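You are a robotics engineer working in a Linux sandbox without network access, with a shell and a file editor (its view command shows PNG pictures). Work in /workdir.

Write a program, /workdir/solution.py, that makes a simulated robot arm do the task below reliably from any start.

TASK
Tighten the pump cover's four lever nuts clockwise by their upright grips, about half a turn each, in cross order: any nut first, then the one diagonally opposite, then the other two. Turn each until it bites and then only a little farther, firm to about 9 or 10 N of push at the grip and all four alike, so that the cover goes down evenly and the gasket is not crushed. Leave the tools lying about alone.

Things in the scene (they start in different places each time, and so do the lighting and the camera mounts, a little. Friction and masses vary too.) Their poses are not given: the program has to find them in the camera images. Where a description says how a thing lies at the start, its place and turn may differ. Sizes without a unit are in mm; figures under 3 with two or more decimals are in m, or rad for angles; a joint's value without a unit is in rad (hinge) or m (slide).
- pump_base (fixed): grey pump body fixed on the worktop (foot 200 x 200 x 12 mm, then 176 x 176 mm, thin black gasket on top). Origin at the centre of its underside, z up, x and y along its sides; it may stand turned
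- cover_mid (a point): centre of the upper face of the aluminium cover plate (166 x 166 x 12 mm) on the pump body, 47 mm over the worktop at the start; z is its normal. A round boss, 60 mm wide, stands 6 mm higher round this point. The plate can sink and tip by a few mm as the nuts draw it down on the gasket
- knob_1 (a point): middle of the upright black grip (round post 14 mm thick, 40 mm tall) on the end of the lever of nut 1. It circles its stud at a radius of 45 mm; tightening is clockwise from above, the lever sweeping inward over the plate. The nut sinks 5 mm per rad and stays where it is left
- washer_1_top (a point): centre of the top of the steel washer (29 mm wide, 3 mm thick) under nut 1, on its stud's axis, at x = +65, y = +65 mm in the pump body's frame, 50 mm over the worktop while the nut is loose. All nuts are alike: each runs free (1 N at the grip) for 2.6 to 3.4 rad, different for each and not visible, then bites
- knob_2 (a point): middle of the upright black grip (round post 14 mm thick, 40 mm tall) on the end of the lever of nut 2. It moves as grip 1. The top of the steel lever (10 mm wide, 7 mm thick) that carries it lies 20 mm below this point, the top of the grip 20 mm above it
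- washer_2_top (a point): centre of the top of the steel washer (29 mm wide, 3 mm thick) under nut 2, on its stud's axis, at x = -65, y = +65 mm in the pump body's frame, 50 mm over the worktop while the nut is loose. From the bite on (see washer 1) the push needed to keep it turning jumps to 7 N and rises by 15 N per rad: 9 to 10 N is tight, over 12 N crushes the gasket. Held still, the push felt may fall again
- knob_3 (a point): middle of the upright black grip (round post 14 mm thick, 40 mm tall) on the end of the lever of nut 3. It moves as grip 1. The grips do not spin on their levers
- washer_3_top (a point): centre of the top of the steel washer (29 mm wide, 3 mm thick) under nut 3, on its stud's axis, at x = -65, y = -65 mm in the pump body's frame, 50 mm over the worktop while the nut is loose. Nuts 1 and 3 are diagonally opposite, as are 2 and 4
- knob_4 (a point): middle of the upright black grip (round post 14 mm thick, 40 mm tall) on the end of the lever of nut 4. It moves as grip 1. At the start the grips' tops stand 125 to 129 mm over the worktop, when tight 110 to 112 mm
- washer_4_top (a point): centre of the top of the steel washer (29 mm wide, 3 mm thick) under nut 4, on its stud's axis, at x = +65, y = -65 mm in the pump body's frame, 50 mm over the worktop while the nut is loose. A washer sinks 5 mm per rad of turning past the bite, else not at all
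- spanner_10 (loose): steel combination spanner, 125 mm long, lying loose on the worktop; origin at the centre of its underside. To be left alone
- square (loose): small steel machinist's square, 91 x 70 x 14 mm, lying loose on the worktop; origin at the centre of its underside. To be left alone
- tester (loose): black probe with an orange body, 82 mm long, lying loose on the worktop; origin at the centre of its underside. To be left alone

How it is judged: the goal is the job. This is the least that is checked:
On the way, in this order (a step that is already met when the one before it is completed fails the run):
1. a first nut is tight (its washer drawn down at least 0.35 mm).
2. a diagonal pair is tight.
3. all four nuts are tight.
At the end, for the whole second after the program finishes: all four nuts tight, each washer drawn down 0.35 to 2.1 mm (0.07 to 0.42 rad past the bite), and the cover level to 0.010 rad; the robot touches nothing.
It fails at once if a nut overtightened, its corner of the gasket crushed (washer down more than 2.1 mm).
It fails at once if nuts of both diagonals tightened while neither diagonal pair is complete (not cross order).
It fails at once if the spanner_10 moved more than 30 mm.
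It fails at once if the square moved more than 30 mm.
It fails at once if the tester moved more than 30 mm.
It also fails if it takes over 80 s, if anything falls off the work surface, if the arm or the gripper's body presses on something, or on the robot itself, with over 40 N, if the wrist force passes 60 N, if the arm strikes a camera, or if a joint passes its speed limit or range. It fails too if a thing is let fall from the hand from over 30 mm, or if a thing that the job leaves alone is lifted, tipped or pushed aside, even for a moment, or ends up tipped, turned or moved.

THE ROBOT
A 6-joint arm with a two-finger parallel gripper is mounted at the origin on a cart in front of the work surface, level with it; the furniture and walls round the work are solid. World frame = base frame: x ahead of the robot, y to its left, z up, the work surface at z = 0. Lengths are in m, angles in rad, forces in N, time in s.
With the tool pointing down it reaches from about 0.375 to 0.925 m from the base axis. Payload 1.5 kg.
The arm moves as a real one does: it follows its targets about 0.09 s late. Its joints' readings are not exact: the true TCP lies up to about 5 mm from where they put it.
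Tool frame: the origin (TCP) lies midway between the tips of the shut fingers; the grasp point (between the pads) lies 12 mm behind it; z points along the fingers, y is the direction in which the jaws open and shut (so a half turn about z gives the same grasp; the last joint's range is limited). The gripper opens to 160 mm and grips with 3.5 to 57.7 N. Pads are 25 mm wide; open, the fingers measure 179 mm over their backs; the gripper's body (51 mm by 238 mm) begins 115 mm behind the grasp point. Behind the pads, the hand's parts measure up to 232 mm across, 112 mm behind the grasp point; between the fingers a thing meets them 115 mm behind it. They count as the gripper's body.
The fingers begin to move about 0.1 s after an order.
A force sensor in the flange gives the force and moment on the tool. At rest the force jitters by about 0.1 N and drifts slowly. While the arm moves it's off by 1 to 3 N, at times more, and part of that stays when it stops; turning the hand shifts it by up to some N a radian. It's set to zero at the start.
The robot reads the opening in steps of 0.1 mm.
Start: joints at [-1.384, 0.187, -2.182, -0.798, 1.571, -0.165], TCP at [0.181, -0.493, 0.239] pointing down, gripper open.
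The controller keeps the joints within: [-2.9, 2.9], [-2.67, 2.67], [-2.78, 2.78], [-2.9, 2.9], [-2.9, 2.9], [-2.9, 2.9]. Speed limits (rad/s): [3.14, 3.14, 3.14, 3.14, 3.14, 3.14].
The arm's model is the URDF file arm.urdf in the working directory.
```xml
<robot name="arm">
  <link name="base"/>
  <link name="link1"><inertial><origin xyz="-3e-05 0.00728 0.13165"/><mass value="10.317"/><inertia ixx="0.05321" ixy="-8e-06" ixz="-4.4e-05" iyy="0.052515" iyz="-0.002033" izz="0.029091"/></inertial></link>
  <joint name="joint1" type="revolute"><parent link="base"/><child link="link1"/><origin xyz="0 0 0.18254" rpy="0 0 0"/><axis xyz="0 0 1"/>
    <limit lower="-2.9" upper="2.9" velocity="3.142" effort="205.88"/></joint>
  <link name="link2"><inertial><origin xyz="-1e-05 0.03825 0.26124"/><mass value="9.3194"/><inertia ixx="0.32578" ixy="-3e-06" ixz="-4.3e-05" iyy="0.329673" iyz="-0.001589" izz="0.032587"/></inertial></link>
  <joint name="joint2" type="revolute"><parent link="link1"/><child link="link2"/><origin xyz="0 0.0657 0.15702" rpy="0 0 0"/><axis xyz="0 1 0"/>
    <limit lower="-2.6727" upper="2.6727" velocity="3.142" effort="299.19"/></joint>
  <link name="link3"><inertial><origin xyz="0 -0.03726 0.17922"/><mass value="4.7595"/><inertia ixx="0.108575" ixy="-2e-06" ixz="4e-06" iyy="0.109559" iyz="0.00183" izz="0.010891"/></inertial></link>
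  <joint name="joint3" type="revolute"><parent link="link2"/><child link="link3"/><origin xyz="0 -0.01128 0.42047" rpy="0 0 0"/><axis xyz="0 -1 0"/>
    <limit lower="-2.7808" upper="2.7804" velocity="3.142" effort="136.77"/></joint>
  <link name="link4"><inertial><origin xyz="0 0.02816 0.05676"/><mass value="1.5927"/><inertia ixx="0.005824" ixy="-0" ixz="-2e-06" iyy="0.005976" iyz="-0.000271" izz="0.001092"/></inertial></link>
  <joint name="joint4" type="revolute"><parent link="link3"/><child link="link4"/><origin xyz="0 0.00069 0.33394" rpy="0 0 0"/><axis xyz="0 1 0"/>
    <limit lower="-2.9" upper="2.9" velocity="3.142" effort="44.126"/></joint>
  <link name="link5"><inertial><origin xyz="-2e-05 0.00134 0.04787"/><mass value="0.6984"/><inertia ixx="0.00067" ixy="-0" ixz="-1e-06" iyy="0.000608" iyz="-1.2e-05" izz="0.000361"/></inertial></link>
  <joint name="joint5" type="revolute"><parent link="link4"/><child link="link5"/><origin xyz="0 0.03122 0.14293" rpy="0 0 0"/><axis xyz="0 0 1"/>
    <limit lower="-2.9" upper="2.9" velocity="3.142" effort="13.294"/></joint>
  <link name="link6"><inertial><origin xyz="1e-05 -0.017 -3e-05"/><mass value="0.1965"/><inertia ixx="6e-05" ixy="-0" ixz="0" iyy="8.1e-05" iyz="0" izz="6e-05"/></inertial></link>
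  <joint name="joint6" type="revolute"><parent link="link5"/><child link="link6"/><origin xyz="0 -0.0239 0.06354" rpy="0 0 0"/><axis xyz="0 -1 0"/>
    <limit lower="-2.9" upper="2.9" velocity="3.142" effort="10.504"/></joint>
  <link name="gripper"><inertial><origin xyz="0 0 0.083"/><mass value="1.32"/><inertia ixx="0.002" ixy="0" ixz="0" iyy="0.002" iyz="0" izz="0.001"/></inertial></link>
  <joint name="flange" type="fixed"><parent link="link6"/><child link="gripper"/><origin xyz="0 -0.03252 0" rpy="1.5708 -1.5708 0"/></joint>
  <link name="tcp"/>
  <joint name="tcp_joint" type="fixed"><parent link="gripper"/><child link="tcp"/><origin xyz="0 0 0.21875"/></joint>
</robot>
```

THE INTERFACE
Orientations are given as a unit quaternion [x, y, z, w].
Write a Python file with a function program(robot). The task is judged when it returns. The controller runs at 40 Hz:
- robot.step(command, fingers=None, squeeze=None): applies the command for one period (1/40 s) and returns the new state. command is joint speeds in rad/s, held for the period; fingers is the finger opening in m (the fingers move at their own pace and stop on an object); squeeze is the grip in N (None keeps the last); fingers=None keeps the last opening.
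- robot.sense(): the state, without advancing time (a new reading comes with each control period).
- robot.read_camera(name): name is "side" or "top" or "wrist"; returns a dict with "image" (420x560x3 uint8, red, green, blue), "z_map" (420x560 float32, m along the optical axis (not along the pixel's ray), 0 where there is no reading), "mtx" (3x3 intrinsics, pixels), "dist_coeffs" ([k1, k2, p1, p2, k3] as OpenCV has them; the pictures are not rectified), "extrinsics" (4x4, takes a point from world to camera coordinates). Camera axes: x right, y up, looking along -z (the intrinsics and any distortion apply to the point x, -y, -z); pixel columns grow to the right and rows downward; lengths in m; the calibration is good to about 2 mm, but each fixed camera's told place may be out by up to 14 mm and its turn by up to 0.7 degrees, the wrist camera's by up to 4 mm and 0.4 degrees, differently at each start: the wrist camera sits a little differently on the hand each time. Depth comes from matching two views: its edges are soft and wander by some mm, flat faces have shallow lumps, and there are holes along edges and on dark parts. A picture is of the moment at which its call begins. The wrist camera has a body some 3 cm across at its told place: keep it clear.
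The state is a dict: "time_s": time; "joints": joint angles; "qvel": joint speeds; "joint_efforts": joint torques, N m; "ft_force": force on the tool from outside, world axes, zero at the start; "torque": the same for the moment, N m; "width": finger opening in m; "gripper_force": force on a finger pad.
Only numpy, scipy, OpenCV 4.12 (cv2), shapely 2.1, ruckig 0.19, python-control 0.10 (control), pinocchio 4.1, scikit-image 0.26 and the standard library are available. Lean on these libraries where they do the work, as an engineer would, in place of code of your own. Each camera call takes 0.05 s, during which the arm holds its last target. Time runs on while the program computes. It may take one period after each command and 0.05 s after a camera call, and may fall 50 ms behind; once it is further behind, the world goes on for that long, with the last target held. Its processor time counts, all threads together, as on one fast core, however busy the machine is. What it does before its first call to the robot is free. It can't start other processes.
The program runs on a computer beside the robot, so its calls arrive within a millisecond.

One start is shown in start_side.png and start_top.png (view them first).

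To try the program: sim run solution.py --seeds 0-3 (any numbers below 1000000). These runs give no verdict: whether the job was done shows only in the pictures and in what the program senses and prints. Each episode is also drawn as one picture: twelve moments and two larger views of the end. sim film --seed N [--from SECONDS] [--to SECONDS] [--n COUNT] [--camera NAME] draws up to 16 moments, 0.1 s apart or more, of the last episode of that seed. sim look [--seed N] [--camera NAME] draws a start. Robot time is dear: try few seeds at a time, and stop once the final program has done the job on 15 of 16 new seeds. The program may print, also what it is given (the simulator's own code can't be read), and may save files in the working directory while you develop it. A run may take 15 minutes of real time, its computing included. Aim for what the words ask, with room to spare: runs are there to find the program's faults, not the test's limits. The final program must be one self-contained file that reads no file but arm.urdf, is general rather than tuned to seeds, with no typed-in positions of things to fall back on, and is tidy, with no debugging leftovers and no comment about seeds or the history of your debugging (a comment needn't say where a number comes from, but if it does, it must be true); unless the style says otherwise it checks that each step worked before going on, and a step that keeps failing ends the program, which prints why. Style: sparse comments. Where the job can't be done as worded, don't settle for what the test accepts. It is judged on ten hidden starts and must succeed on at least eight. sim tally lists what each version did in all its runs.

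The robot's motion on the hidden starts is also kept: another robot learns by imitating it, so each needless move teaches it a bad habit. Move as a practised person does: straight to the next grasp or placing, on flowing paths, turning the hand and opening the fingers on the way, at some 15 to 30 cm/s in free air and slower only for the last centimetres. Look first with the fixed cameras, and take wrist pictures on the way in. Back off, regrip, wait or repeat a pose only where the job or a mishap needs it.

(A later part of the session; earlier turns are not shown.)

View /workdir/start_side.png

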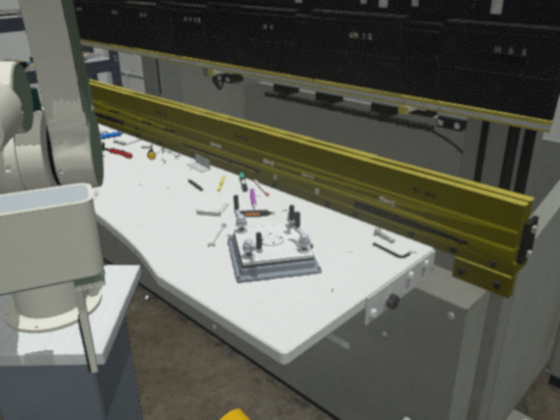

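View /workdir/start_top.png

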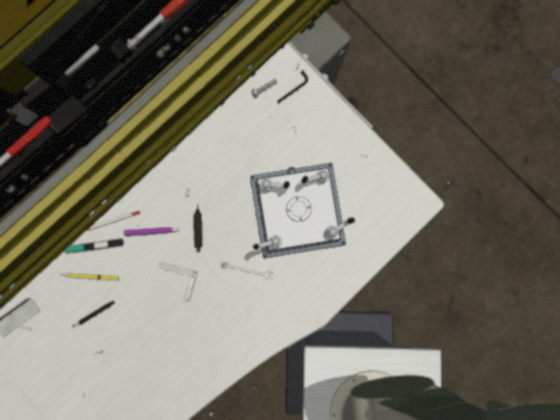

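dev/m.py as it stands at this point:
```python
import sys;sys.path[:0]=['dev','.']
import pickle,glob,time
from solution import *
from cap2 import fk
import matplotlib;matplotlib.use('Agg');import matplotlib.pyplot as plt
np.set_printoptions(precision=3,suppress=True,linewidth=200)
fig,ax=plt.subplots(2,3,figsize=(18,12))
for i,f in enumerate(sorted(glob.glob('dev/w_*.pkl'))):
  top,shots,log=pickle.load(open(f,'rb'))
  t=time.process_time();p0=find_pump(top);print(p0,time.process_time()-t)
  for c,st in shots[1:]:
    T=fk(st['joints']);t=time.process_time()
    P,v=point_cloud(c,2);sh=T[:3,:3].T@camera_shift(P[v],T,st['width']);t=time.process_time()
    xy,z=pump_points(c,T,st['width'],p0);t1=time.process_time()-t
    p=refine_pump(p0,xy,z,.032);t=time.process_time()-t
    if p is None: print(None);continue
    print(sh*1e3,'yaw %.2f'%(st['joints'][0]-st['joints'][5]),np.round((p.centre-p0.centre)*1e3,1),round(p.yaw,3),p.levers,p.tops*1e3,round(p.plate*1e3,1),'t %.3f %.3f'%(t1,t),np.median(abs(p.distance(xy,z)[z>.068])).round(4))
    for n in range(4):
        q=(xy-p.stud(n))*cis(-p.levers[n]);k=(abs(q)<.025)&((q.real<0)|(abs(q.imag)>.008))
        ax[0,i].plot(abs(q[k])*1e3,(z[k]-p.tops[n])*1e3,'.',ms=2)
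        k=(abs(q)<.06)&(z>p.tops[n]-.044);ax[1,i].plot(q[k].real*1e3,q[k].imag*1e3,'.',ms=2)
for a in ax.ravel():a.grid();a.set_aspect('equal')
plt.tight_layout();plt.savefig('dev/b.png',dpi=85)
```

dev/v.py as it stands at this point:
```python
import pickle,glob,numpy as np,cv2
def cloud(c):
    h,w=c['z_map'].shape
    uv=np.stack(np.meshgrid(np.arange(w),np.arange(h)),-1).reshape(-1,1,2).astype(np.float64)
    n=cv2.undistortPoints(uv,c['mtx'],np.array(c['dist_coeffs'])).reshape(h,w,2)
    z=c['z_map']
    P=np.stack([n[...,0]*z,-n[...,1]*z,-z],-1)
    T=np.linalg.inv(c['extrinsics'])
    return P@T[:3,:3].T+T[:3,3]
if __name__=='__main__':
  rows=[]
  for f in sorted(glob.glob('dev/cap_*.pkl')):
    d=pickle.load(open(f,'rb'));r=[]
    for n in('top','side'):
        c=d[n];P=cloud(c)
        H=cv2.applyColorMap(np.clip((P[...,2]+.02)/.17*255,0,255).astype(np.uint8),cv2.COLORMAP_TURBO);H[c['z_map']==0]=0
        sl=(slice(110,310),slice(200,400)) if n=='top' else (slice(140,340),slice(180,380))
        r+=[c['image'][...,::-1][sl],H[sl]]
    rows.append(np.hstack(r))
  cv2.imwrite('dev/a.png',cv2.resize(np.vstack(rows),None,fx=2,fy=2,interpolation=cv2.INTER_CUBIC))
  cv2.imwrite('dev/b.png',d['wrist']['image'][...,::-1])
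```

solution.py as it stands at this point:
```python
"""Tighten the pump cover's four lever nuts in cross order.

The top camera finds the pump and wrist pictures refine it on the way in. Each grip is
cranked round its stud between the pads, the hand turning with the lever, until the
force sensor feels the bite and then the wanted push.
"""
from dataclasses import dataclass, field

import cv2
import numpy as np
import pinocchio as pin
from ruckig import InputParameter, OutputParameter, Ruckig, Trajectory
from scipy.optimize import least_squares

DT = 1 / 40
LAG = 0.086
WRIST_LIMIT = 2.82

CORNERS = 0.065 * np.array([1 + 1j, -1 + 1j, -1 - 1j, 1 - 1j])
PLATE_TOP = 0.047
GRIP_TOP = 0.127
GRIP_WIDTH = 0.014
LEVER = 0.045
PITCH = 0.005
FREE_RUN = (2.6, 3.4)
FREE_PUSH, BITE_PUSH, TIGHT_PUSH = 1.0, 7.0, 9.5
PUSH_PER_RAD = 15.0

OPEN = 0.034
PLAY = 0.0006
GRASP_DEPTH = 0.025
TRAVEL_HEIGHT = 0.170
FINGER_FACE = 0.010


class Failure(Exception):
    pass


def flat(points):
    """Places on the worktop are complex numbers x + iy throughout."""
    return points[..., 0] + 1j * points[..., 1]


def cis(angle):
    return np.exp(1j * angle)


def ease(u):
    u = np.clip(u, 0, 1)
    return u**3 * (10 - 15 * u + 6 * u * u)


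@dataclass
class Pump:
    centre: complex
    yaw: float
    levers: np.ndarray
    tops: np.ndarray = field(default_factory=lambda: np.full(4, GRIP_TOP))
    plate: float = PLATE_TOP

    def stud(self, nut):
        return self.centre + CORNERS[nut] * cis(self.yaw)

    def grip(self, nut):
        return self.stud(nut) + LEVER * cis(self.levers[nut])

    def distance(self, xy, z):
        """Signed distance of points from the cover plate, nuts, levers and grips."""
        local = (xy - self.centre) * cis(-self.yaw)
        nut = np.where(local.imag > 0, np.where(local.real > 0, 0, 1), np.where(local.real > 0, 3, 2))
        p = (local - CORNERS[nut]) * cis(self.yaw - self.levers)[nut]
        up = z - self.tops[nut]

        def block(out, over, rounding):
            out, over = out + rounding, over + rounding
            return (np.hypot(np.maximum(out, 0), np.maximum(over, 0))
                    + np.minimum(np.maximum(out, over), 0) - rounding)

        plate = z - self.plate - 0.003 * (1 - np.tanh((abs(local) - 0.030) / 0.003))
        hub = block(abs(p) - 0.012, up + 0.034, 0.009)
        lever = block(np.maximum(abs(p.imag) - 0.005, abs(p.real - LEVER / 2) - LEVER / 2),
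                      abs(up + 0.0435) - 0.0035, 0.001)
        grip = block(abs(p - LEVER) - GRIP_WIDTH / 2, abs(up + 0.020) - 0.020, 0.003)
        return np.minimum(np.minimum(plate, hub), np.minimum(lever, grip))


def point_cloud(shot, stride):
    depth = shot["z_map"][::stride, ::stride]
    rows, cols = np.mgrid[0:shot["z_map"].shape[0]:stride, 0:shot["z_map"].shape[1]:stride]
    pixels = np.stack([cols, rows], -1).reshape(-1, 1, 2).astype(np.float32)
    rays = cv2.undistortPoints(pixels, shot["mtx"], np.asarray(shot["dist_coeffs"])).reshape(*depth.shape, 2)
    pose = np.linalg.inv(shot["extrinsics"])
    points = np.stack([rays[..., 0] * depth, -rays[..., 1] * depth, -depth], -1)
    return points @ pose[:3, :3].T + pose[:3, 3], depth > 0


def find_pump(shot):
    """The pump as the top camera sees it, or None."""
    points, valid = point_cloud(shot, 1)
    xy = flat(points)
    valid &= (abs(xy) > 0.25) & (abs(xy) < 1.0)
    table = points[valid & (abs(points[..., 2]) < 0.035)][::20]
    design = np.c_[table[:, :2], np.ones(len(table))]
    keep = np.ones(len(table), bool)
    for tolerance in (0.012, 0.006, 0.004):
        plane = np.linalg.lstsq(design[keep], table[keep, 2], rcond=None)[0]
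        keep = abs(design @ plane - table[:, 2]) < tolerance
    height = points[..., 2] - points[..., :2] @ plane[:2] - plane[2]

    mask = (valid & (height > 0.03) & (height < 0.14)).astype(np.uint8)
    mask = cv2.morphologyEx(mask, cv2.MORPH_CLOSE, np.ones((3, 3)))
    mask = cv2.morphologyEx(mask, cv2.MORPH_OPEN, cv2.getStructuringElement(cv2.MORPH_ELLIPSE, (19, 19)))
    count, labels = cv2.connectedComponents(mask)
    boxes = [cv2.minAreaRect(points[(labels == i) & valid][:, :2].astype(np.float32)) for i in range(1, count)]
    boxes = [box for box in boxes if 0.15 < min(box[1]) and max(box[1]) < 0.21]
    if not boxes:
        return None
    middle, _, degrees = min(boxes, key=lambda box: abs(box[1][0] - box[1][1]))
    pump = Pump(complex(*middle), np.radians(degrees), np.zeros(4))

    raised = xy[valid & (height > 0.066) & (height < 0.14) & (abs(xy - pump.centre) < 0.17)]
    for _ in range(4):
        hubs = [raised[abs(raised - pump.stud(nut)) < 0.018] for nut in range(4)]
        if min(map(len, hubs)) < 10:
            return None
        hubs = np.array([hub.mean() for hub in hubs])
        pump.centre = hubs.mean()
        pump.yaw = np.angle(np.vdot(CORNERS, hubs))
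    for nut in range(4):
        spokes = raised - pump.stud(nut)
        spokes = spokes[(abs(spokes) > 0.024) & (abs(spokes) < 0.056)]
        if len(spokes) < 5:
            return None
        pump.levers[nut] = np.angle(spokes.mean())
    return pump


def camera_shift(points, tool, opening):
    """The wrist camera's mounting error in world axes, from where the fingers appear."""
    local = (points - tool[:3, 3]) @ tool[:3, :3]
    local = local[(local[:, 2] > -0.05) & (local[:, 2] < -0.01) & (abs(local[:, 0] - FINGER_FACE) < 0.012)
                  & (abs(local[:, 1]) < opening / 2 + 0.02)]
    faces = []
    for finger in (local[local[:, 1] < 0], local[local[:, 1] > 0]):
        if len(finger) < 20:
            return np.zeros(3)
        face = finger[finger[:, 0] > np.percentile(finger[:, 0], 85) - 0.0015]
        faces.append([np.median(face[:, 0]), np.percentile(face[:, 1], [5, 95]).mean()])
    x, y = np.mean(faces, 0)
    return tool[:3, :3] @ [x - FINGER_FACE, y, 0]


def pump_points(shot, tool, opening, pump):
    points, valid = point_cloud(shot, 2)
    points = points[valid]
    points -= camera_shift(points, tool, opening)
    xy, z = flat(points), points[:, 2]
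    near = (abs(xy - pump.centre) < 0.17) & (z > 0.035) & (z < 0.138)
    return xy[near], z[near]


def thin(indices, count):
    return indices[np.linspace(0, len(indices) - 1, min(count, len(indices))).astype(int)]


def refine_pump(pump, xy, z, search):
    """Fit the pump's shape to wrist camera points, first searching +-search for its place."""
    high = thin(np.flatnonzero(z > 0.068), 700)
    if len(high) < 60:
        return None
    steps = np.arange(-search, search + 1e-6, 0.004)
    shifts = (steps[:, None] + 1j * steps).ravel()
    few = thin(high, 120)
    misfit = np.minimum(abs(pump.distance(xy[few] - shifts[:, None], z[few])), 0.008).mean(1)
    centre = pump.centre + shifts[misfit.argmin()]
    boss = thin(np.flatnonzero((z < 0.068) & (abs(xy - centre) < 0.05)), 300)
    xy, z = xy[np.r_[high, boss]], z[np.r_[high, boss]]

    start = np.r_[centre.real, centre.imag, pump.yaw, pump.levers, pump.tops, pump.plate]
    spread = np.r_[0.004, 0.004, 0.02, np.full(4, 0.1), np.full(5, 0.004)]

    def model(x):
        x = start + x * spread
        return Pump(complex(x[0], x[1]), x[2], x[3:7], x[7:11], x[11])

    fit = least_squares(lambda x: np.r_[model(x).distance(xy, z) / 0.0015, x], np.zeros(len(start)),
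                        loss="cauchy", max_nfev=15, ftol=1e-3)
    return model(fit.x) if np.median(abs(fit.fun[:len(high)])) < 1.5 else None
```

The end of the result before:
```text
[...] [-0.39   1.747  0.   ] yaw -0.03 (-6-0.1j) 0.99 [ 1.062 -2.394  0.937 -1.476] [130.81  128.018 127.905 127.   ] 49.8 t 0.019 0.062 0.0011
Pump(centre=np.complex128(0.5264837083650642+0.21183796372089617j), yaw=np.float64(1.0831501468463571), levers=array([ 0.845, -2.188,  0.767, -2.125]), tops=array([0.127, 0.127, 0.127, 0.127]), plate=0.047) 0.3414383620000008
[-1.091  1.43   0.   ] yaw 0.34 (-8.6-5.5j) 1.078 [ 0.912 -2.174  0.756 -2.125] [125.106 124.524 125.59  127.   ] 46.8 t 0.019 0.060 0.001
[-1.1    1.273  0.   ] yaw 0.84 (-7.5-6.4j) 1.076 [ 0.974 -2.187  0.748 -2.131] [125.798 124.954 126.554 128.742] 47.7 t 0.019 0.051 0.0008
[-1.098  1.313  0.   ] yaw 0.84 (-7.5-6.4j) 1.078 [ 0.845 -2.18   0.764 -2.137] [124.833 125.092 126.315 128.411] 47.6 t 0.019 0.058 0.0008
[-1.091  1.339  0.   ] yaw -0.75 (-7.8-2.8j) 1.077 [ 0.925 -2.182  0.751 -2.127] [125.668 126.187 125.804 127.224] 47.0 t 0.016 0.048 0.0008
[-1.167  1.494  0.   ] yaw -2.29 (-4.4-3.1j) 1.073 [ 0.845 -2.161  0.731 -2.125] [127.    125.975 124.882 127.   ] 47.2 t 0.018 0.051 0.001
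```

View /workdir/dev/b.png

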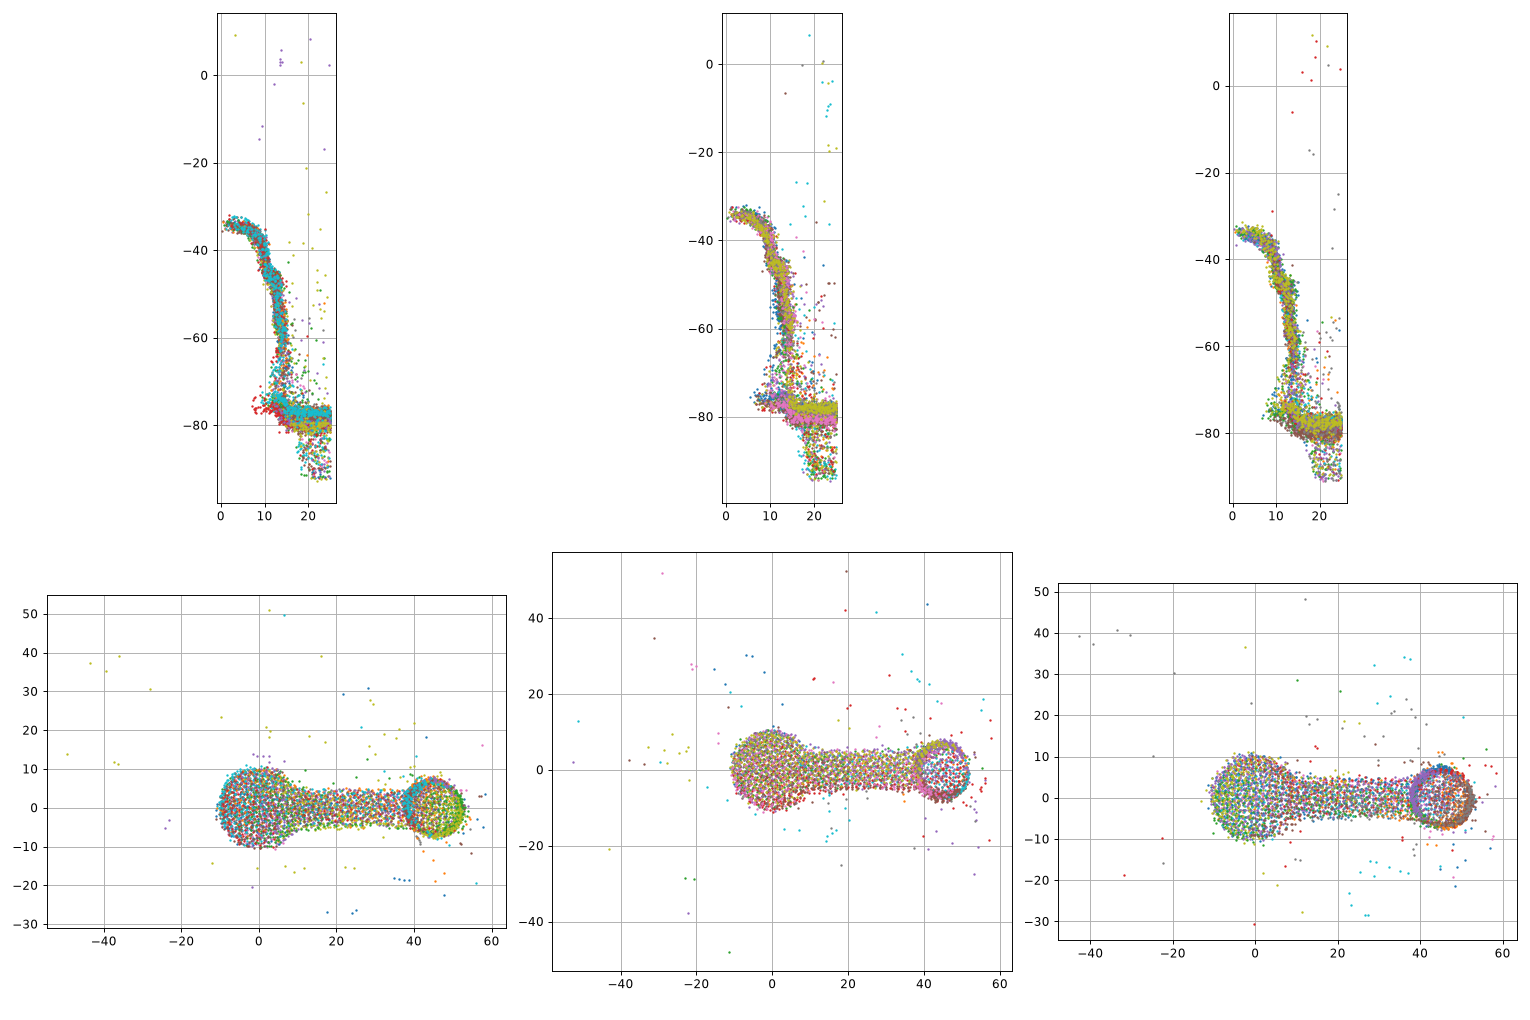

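```bash
cd /workdir; python - <<'E'
s=open('solution.py').read()
s=s.replace("FINGER_FACE = 0.010","PAD_EDGE = 0.0125").replace("FINGER_FACE","PAD_EDGE")
s=s.replace("hub = block(abs(p) - 0.012, up + 0.034, 0.009)","hub = np.minimum(block(abs(p) - 0.0105, up + 0.034, 0.008), block(abs(p) - 0.0135, up + 0.045, 0.004))")
a=s.index("def point_cloud");b=s.index("def find_pump")
s=s[:a]+'''def point_cloud(shot, stride):
    depth = shot["z_map"][::stride, ::stride]
    (fx, _, cx), (_, fy, cy), _ = shot["mtx"]
    k1, k2, _, _, k3 = np.ravel(shot["dist_coeffs"])
    x = (stride * np.arange(depth.shape[1]) - cx) / fx
    y = (stride * np.arange(depth.shape[0])[:, None] - cy) / fy
    radii = np.linspace(0, 1.3, 40)
    gain = 1 + k1 * radii**2 + k2 * radii**4 + k3 * radii**6
    scale = depth / np.interp(x * x + y * y, (radii * gain)**2, gain)
    pose = np.linalg.inv(shot["extrinsics"])
    return np.stack([x * scale, -y * scale, -depth], -1) @ pose[:3, :3].T + pose[:3, 3], depth > 0


'''+s[b:]
s=s.replace("from ruckig import InputParameter, OutputParameter, Ruckig, Trajectory","from ruckig import InputParameter, Ruckig, Synchronization, Trajectory")
s+='''

class Profile:
    """Jerk-limited motion whose goal may be changed on the way."""

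    def __init__(self, position, speed, acceleration, jerk):
        count = len(position)
        self.planner, self.input, self.path = Ruckig(count), InputParameter(count), Trajectory(count)
        self.input.synchronization = Synchronization.Phase
        self.input.max_velocity, self.input.max_acceleration, self.input.max_jerk = speed, acceleration, jerk
        self.state = list(position), [0.0] * count, [0.0] * count
        self.aim(position)

    def aim(self, goal, duration=None, end_speed=0.0):
        self.input.current_position, self.input.current_velocity, self.input.current_acceleration = self.state
        self.input.target_position = list(goal)
        self.input.target_velocity = [end_speed] * len(goal)
        self.input.minimum_duration = duration
        self.planner.calculate(self.input, self.path)
        self.time = 0.0

    def advance(self):
        self.time += DT
        self.state = self.path.at_time(self.time)
        return self.state[0]

    def ahead(self, seconds):
        return self.path.at_time(self.time + seconds)[0]

    @property
    def remaining(self):
        return self.path.duration - self.time


class Arm:
    """Drives the downward-pointing tool by its place, height and last joint's angle."""

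    def __init__(self, robot, model):
        self.robot, self.model, self.data = robot, model, model.createData()
        self.frame = model.getFrameId("tcp")
        self.state = robot.sense()
        self.target = np.array(self.state["joints"])
        tool = self.tool()
        self.xy, self.z, self.wrist = flat(tool[:3, 3]), tool[2, 3], self.target[5]
        self.opening, self.squeeze = self.state["width"], None
        self.idle = []
        self.bias = np.zeros(2, complex)

    def tool(self, joints=None):
        joints = np.asarray(self.state["joints"]) if joints is None else joints
        pin.framesForwardKinematics(self.model, self.data, joints)
        return self.data.oMf[self.frame].homogeneous

    def solve(self, xy, z, joints):
        joints = joints.copy()
        for _ in range(20):
            tool = self.tool(joints)
            error = np.r_[[xy.real, xy.imag, z] - tool[:3, 3], np.cross(tool[:3, 2], [0, 0, -1])[:2]]
            if abs(error).max() < 1e-6:
                return joints
            jacobian = pin.computeFrameJacobian(self.model, self.data, joints, self.frame, pin.LOCAL_WORLD_ALIGNED)
            joints[:5] += np.clip(np.linalg.solve(jacobian[:5, :5], error), -0.5, 0.5)
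        raise Failure("a grip is out of reach")

    def step(self, xy, z, wrist):
        joints = self.solve(xy, z, np.r_[self.target[:5], wrist])
        speeds = np.clip((joints - self.target) / DT, -2.9, 2.9)
        self.state = self.robot.step(speeds, self.opening, self.squeeze)
        self.target += speeds * DT
        self.xy, self.z, self.wrist = xy, z, wrist

    def hold(self):
        self.step(self.xy, self.z, self.wrist)

    @property
    def heading(self):
        return self.state["joints"][0] - self.state["joints"][5]

    def note_idle(self):
        self.idle.append((self.heading, flat(np.asarray(self.state["ft_force"]))))

    def fit_bias(self):
        """The sensor's offset has a part that turns with the hand and a part that does not."""
        headings, forces = map(np.array, zip(*self.idle))
        design = np.c_[cis(headings), np.ones(len(headings))]
        self.bias = np.linalg.lstsq(design, forces, rcond=1e-2)[0]

    def side_force(self):
        return flat(np.asarray(self.state["ft_force"])) - self.bias @ [cis(self.heading), 1]


def base_angle(xy):
    return np.angle(xy) - np.arcsin(SIDE_OFFSET / abs(xy))


def within_range(wrist):
    """Round a wrist angle off into the last joint's range."""
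    return wrist + (np.logaddexp(0, 12 * (-wrist - WRIST_LIMIT)) - np.logaddexp(0, 12 * (wrist - WRIST_LIMIT))) / 12


def square_wrist(pump, nut):
    """The wrist angle that sets the pads square to the lever's path with most room to follow it."""
    return (base_angle(pump.stud(nut)) - pump.levers[nut] - LOWEST_START) % np.pi + LOWEST_START


def plan_order(pump, arm):
    """The quickest of the cross orders."""
    def duration(order):
        xy, wrist, total = arm.xy, arm.wrist, 0.0
        for nut in order:
            start = square_wrist(pump, nut)
            total += max(abs(pump.grip(nut) - xy) / TRAVEL_SPEED, abs(within_range(start) - wrist) / WRIST_SPEED)
            xy, wrist = 2 * pump.stud(nut) - pump.grip(nut), within_range(start + np.pi)
        return total

    return min(([n, (n + 2) % 4, (n + s) % 4, (n + s + 2) % 4] for n in range(4) for s in (1, 3)), key=duration)


class Job:
    def __init__(self, robot, model):
        self.robot = robot
        self.arm = Arm(robot, model)
        self.located = False
        for _ in range(3):
            self.pump = find_pump(robot.read_camera("top"))
            if self.pump:
                return
        raise Failure("the top camera does not show the pump")

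    def look(self, nut):
        """Refine the pump from a wrist picture; tell whether the nut's grip was seen."""
        self.arm.state = self.robot.sense()
        xy, z = pump_points(self.robot.read_camera("wrist"), self.arm.tool(), self.arm.state["width"], self.pump)
        pump = refine_pump(self.pump, xy, z, 0.004 if self.located else 0.036)
        if pump is None:
            return False
        self.pump, self.located = pump, True
        on_grip = (abs(xy - pump.grip(nut)) < 0.010) & (abs(z - pump.tops[nut] + 0.015) < 0.020)
        return on_grip.sum() >= 12

    def reach(self, nut):
        """Rise, swing over to the grip and come down astride it; False if something is in the way."""
        arm = self.arm
        square = square_wrist(self.pump, nut)
        lever = self.pump.levers[nut]
        swing = Profile([abs(arm.xy), np.angle(arm.xy), arm.wrist],
                        [0.2, TRAVEL_SPEED / max(abs(arm.xy), abs(self.pump.grip(nut))), WRIST_SPEED],
                        [0.7, 1.3, 8.0], [5.0, 9.0, 50.0])
        height = vertical(arm.z)

        def aim():
            grip = self.pump.grip(nut)
            wrist = square + base_angle(grip) - base_angle(self.pump.stud(nut)) + lever - self.pump.levers[nut]
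            swing.aim([abs(grip), np.angle(grip), within_range(wrist)])

        def step():
            radius, bearing, wrist = swing.advance()
            arm.step(radius * cis(bearing), height.advance()[0], wrist)

        def lined_up():
            radius, bearing, _ = swing.ahead(0.3)
            return swing.remaining < 0.5 and abs(radius * cis(bearing) - self.pump.grip(nut)) < 0.001

        arm.opening = OPEN
        height.aim([TRAVEL_HEIGHT])
        while height.ahead(0.1)[0] < self.pump.tops.max() + 0.008:
            step()
        aim()
        if arm.z > TRAVEL_HEIGHT:
            height.aim([TRAVEL_HEIGHT], swing.remaining)

        seen, pictures, next_picture = False, 0, 0.0
        while not (seen and lined_up()):
            step()
            arm.note_idle()
            due = swing.remaining < (0.3 if self.located else 0.75)
            if due and not seen and arm.state["time_s"] >= next_picture:
                if pictures == 8:
                    raise Failure("the wrist camera does not show the grip")
                near = self.located
                seen = self.look(nut) and near
                pictures, next_picture = pictures + 1, arm.state["time_s"] + 0.25
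                aim()

        bottom = self.pump.tops[nut] - GRASP_DEPTH
        height.aim([bottom])
        lift = [arm.state["ft_force"][2]]
        while height.remaining > 0:
            step()
            lift.append(arm.state["ft_force"][2])
            if lift[-1] - np.median(lift) > 10:
                return False
            if arm.z < bottom + 0.010:
                arm.opening, arm.squeeze = GRIP_WIDTH - 0.004, 4.0
        self.square = square + lever - self.pump.levers[nut]
        return True

    def close(self):
        """Wait for the pads to meet the grip; False if they don't."""
        arm = self.arm
        for _ in range(30):
            before = arm.state["width"]
            arm.hold()
            width = arm.state["width"]
            if width < GRIP_WIDTH + 0.002 and before - width < 0.0003:
                return width > GRIP_WIDTH - 0.002
        return False

    def tighten(self, nut):
        arm, pump = self.arm, self.pump
        stud, start, z = pump.stud(nut), pump.levers[nut], arm.z
        # A little play lets the grip slide on the pads instead of jamming the arm against the stud.
        arm.opening, arm.squeeze = GRIP_WIDTH + PLAY, 40.0
        arm.fit_bias()
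        crank = Profile([0.0], [2.0], [5.0], [40.0])
        angles, pushes = [], []

        def step():
            turn = crank.advance()[0]
            xy = stud + LEVER * cis(start - turn)
            arm.step(xy, z - PITCH * turn, within_range(self.square + base_angle(xy) - base_angle(stud) + turn))
            spoke = flat(arm.tool()[:3, 3]) - stud
            angles.append(turn - np.angle(spoke * cis(turn - start)))
            pushes.append((arm.side_force() * abs(spoke) / spoke).imag)
            LOG.append((arm.state["time_s"], nut, turn, angles[-1], pushes[-1], (arm.side_force() * abs(spoke) / spoke).real))

        crank.aim([FREE_RUN[0] - 0.2], end_speed=FEEL_SPEED)
        while crank.remaining > 0:
            step()
        zero = np.median(pushes[-16:]) - FREE_PUSH
        crank.input.max_velocity = [FEEL_SPEED * 1.001]
        crank.aim([FREE_RUN[1] + 0.3])
        while np.mean(pushes[-3:]) - zero < 4.5:
            step()
            if crank.remaining <= 0:
                raise Failure("no bite")
        bite = angles[-2]
        crank.aim([bite + 0.2])
        while crank.remaining > -0.5:
            step()
        pump.levers[nut] -= angles[-1]
        pump.tops[nut] -= PITCH * angles[-1]
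        print(nut, bite, angles[-1], zero, self.square)

    def leave(self):
        arm = self.arm
        arm.opening = OPEN
        height = vertical(arm.z)
        height.aim([TRAVEL_HEIGHT])
        while height.remaining > -LAG:
            arm.step(arm.xy, height.advance()[0], arm.wrist)

    def run(self):
        for nut in plan_order(self.pump, self.arm):
            if not any(self.reach(nut) and self.close() for _ in range(3)):
                raise Failure("could not take hold of a grip")
            self.tighten(nut)
            self.arm.opening = OPEN
            for _ in range(4):
                self.arm.hold()
        self.leave()


def vertical(z):
    return Profile([z], [0.22], [0.9], [7.0])


def program(robot):
    cv2.setNumThreads(1)
    try:
        Job(robot, pin.buildModelFromUrdf("arm.urdf")).run()
    except Failure as failure:
        print("Stopped:", failure)
'''
s=s.replace("WRIST_LIMIT = 2.82\n","WRIST_LIMIT = 2.85\nLOWEST_START = -3.55\nSIDE_OFFSET = 0.0299\nTRAVEL_SPEED = 0.29\nWRIST_SPEED = 2.6\nFEEL_SPEED = 0.5\n")
open('solution.py','w').write(s)
E
cat > dev/wrap.py <<'E'

import pickle as _pk, time as _tm
LOG=[]
_prog=program
class _P:
    def __init__(s,r): s.r=r;s.log=[];s.shots=[]
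    def sense(s): return s.r.sense()
    def step(s,c,f=None,q=None):
        st=s.r.step(c,f,q);s.log.append((np.array(c),f,st));return st
    def read_camera(s,n):
        st=s.r.sense();d=s.r.read_camera(n);s.shots.append((n,d,st));return d
def program(robot):
    p=_P(robot);s0=robot.sense()
    try:_prog(p)
    finally:
        k=int(abs(p.shots[0][1]['extrinsics'][0,3])*1e6);print('key',k,'shots',[round(s[2]['time_s'],2) for s in p.shots])
        _pk.dump((s0,p.log,p.shots,LOG),open('dev/r_%d.pkl'%k,'wb'))
E
cat > dev/go.sh <<'E'
cd /workdir; cat solution.py dev/wrap.py > dev/logged.py; sim run dev/logged.py --seeds $1
E
python - <<'E'
import sys;sys.path[:0]=['.']
from solution import *
import pickle,time,glob
M=pin.buildModelFromUrdf('arm.urdf')
class R:
    def sense(s):return dict(joints=np.array([-1.384, 0.187, -2.182, -0.798, 1.571, -0.165]),width=.16)
a=Arm(R(),M);q=a.solve(.5+.2j,.1,a.target);print(q,base_angle(.5+.2j),np.angle(flat(a.tool(q)[:3,0])),q[0]-q[5])
cv2.setNumThreads(1)
for f in glob.glob('dev/cap_*.pkl'):
    d=pickle.load(open(f,'rb'));t=time.process_time();p=find_pump(d['top']);print(time.process_time()-t,plan_order(p,a),[square_wrist(p,n) for n in range(4)])
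p=Profile([0.],[2.],[5.],[40.]);p.aim([2.4],end_speed=.5);print(p.remaining,p.ahead(3));p.aim([1.]);print(p.ahead(5))
E
```

```text
[ 0.21950126  0.56763025 -2.27290892 -1.26974345  1.5707927  -0.165     ] 0.32495490374419383 0.38449758595239253 0.38450125915858924
0.5757698120000003 [2, 0, 3, 1] [np.float64(-1.6715340135538828), np.float64(-0.9709986403037396), np.float64(-2.096347475878958), np.float64(-1.5871988453816703)]
0.11853161199999995 [0, 2, 3, 1] [np.float64(-3.497834072830604), np.float64(-0.6171058524338404), np.float64(-0.5995567321435837), np.float64(-0.6917300034134142)]
0.589055836 [2, 0, 1, 3] [np.float64(-1.4399215056798882), np.float64(-1.8109768030815343), np.float64(-1.8647882374355733), np.float64(-1.3192489945239578)]
0.06091098000000006 [1, 3, 2, 0] [np.float64(-0.616897903062886), np.float64(-3.5290959997223466), np.float64(-0.7354716092274027), np.float64(-1.3504701857927026)]
1.621875 [3.0890625]
[0.9999999999999998]
```

```bash
cd /workdir; sed -i 's/SIDE_OFFSET = 0.0299/SIDE_OFFSET = 0.0863/' solution.py; bash dev/go.sh 0-1
cat > dev/pl.py <<'E'
import sys,pickle,numpy as np
import matplotlib;matplotlib.use('Agg');import matplotlib.pyplot as plt
ks=sys.argv[1:]
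fig,ax=plt.subplots(2*len(ks),4,figsize=(20,8*len(ks)))
for i,k in enumerate(ks):
    s0,log,shots,L=pickle.load(open('dev/r_%s.pkl'%k,'rb'));L=np.array(L);S={l[2]['time_s']:l[2] for l in log}
    for j,n in enumerate(dict.fromkeys(L[:,1])):
        l=L[L[:,1]==n];st=[S[t] for t in l[:,0]]
        for a,x in((ax[2*i,j],l[:,0]),(ax[2*i+1,j],l[:,3])):
            a.plot(x,l[:,4],'.-',label='push');a.plot(x,l[:,5],label='rad',lw=.6);a.plot(x,[s['ft_force'][2] for s in st],label='z',lw=.6);a.plot(x,[s['gripper_force'] for s in st],'k',label='pad');a.plot(x,[s['width']*1e3 for s in st],label='w');a.grid()
        ax[2*i+1,j].set_xlim(l[-1,3]-.5,l[-1,3]+.03)
ax[0,0].legend();plt.tight_layout();plt.savefig('dev/b.png',dpi=85)
E
```

```text
seed 0: ran (32.07 s, 0.33 s of it while the program computed)
  peaks (forces smoothed over 0.04 s; joint_speed as a share of its limit): {'wrist_N': 13.32, 'joint_speed': 0.83}
  printed:
    1 2.9346659078975557 3.0623246023814077 -0.849181080819017 -0.5049066349351676
    3 3.439565373581619 3.638855373003923 -0.5863904079497845 -1.4140209693817214
    2 2.886485012303487 2.938455344302023 0.19360974165775868 -0.8530235258808047
    0 3.293271661249885 3.3487141071105535 0.2949429229108227 -0.660226007964803
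    key 249601 shots [0.0, 3.1, 3.6, 10.38, 17.73, 24.27]
seed 1: ran (29.85 s, 0.25 s of it while the program computed)
  peaks (forces smoothed over 0.04 s; joint_speed as a share of its limit): {'wrist_N': 13.15, 'joint_speed': 0.83}
  printed:
    2 3.052207575827731 3.292822786276996 0.11587723735135658 -2.01872769910553
    0 2.8765766125641137 3.114395670281055 -0.2415748657786616 -1.5259929763425613
    1 3.212114864355936 3.259779682773416 0.19461824117205184 -2.020662833419141
    3 2.6105444342299338 2.6672055523401457 0.3295940769592631 -1.4440661613337906
    key 249269 shots [0.0, 2.75, 3.17, 9.75, 16.2, 23.32]
seed 0 drawn, picture: /workdir/pics/film_9_0.png
seed 1 drawn, picture: /workdir/pics/film_9_1.png
2 run
```

```bash
cd /workdir; python dev/pl.py 249601 249269
```

View /workdir/dev/b.png

View /workdir/pics/film_9_0.png

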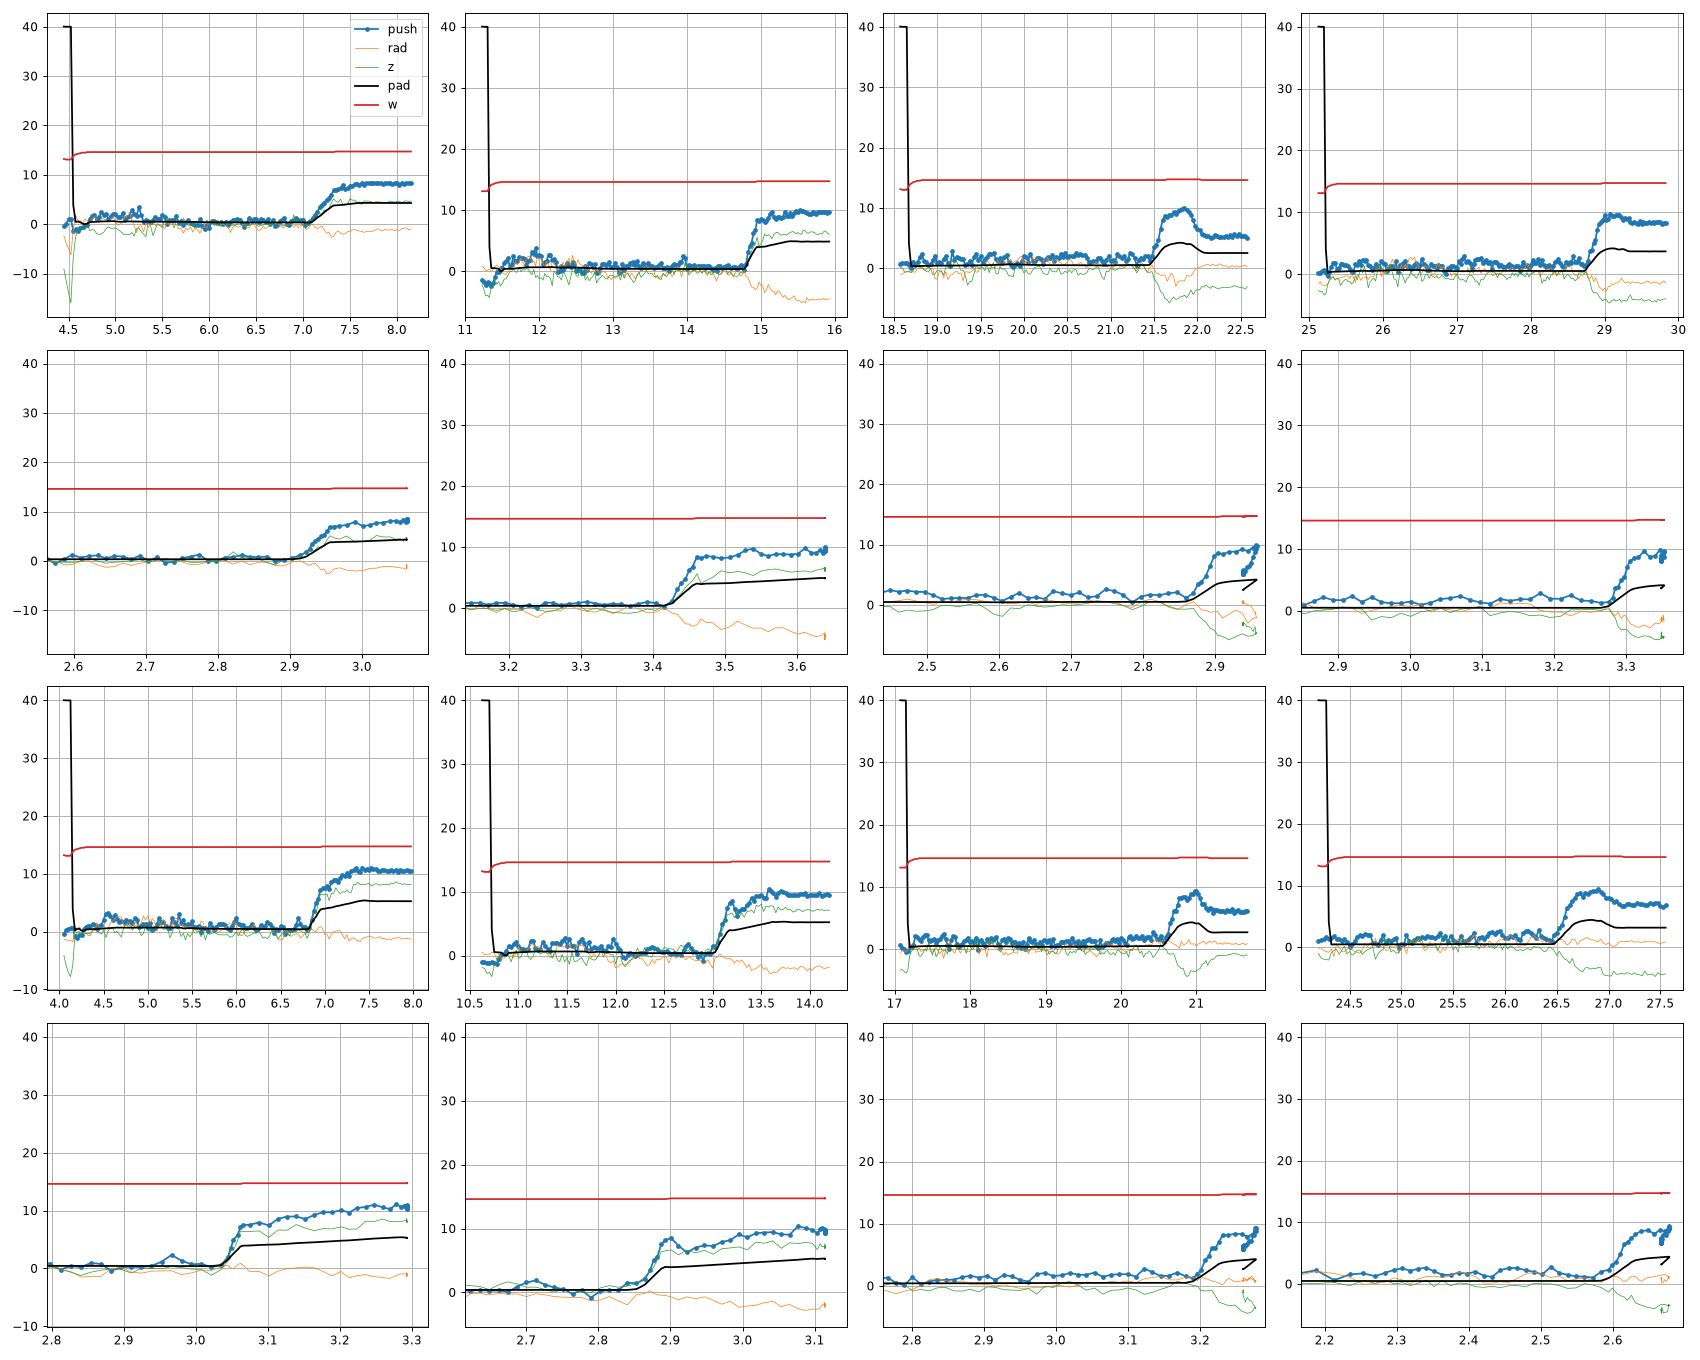

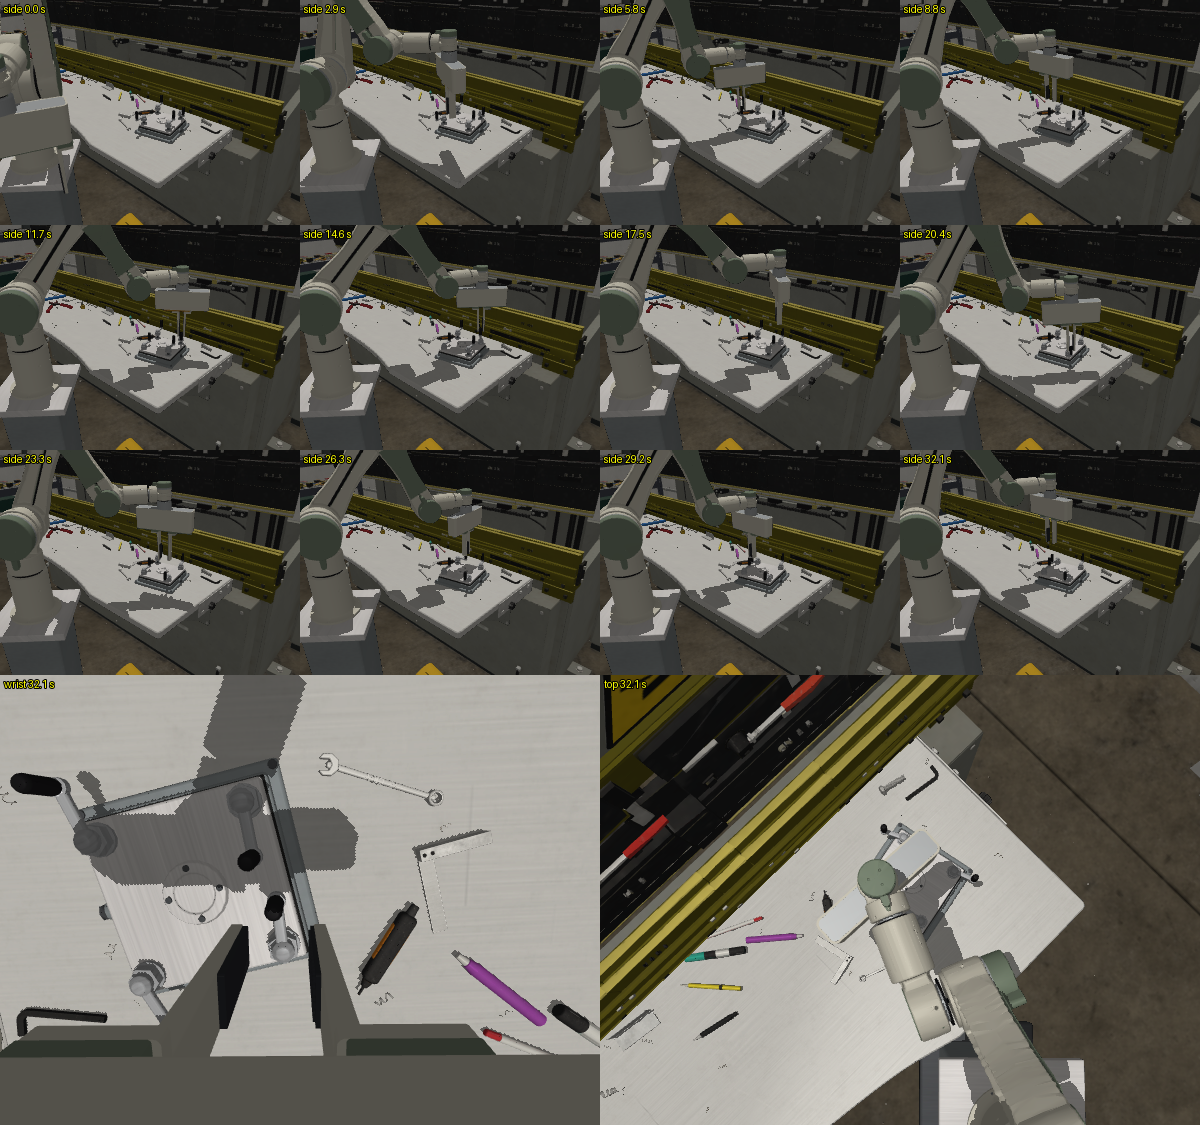

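```bash
cd /workdir; cat > dev/m.py <<'E'
import sys,pickle,numpy as np
import matplotlib;matplotlib.use('Agg');import matplotlib.pyplot as plt
fig,ax=plt.subplots(3,2,figsize=(18,12))
for i,k in enumerate(['249601','249269']):
    s0,log,shots,L=pickle.load(open('dev/r_%s.pkl'%k,'rb'));print(s0['time_s'],s0['joints'],log[0][2]['joints'])
    t=np.array([l[2]['time_s'] for l in log]);qc=s0['joints']+np.cumsum([l[0] for l in log],0)/40;qm=np.array([l[2]['joints'] for l in log])
    qd=np.stack([np.interp(t-.086,t,qc[:,j]) for j in range(6)],1)
    ax[0,i].plot(t,qm-qd);ax[0,i].set_ylim(-.01,.01);ax[0,i].grid()
    ax[1,i].plot(t,[l[2]['qvel'] for l in log])
    L=np.array(L);S={l[2]['time_s']:l[2] for l in log}
    for n in range(4):
        l=L[L[:,1]==n];p=np.array([S[x]['gripper_force'] for x in l[:,0]])*2;b=l[np.argmax((p>4)&(l[:,3]>2)),3]
        ax[2,i].plot(l[:,3]-b,p,'.-')
    ax[2,i].set_xlim(-.1,.3);ax[2,i].set_ylim(0,12);ax[2,i].grid();ax[2,i].plot([0,.3],[7,11.5],'k:')
plt.tight_layout();plt.savefig('dev/b.png',dpi=85)
E
python dev/m.py
```

View /workdir/dev/b.png

```text
0.0 [-1.38420456  0.19252003 -2.18157318 -0.79191271  1.57081101 -0.16520573] [-1.38420035  0.1925235  -2.18151064 -0.79191784  1.57081125 -0.16520087]
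0.0 [-1.38420161  0.19252272 -2.18157728 -0.79191564  1.57081185 -0.16519795] [-1.38420087  0.19252029 -2.18152211 -0.79190813  1.57081677 -0.16520048]
```

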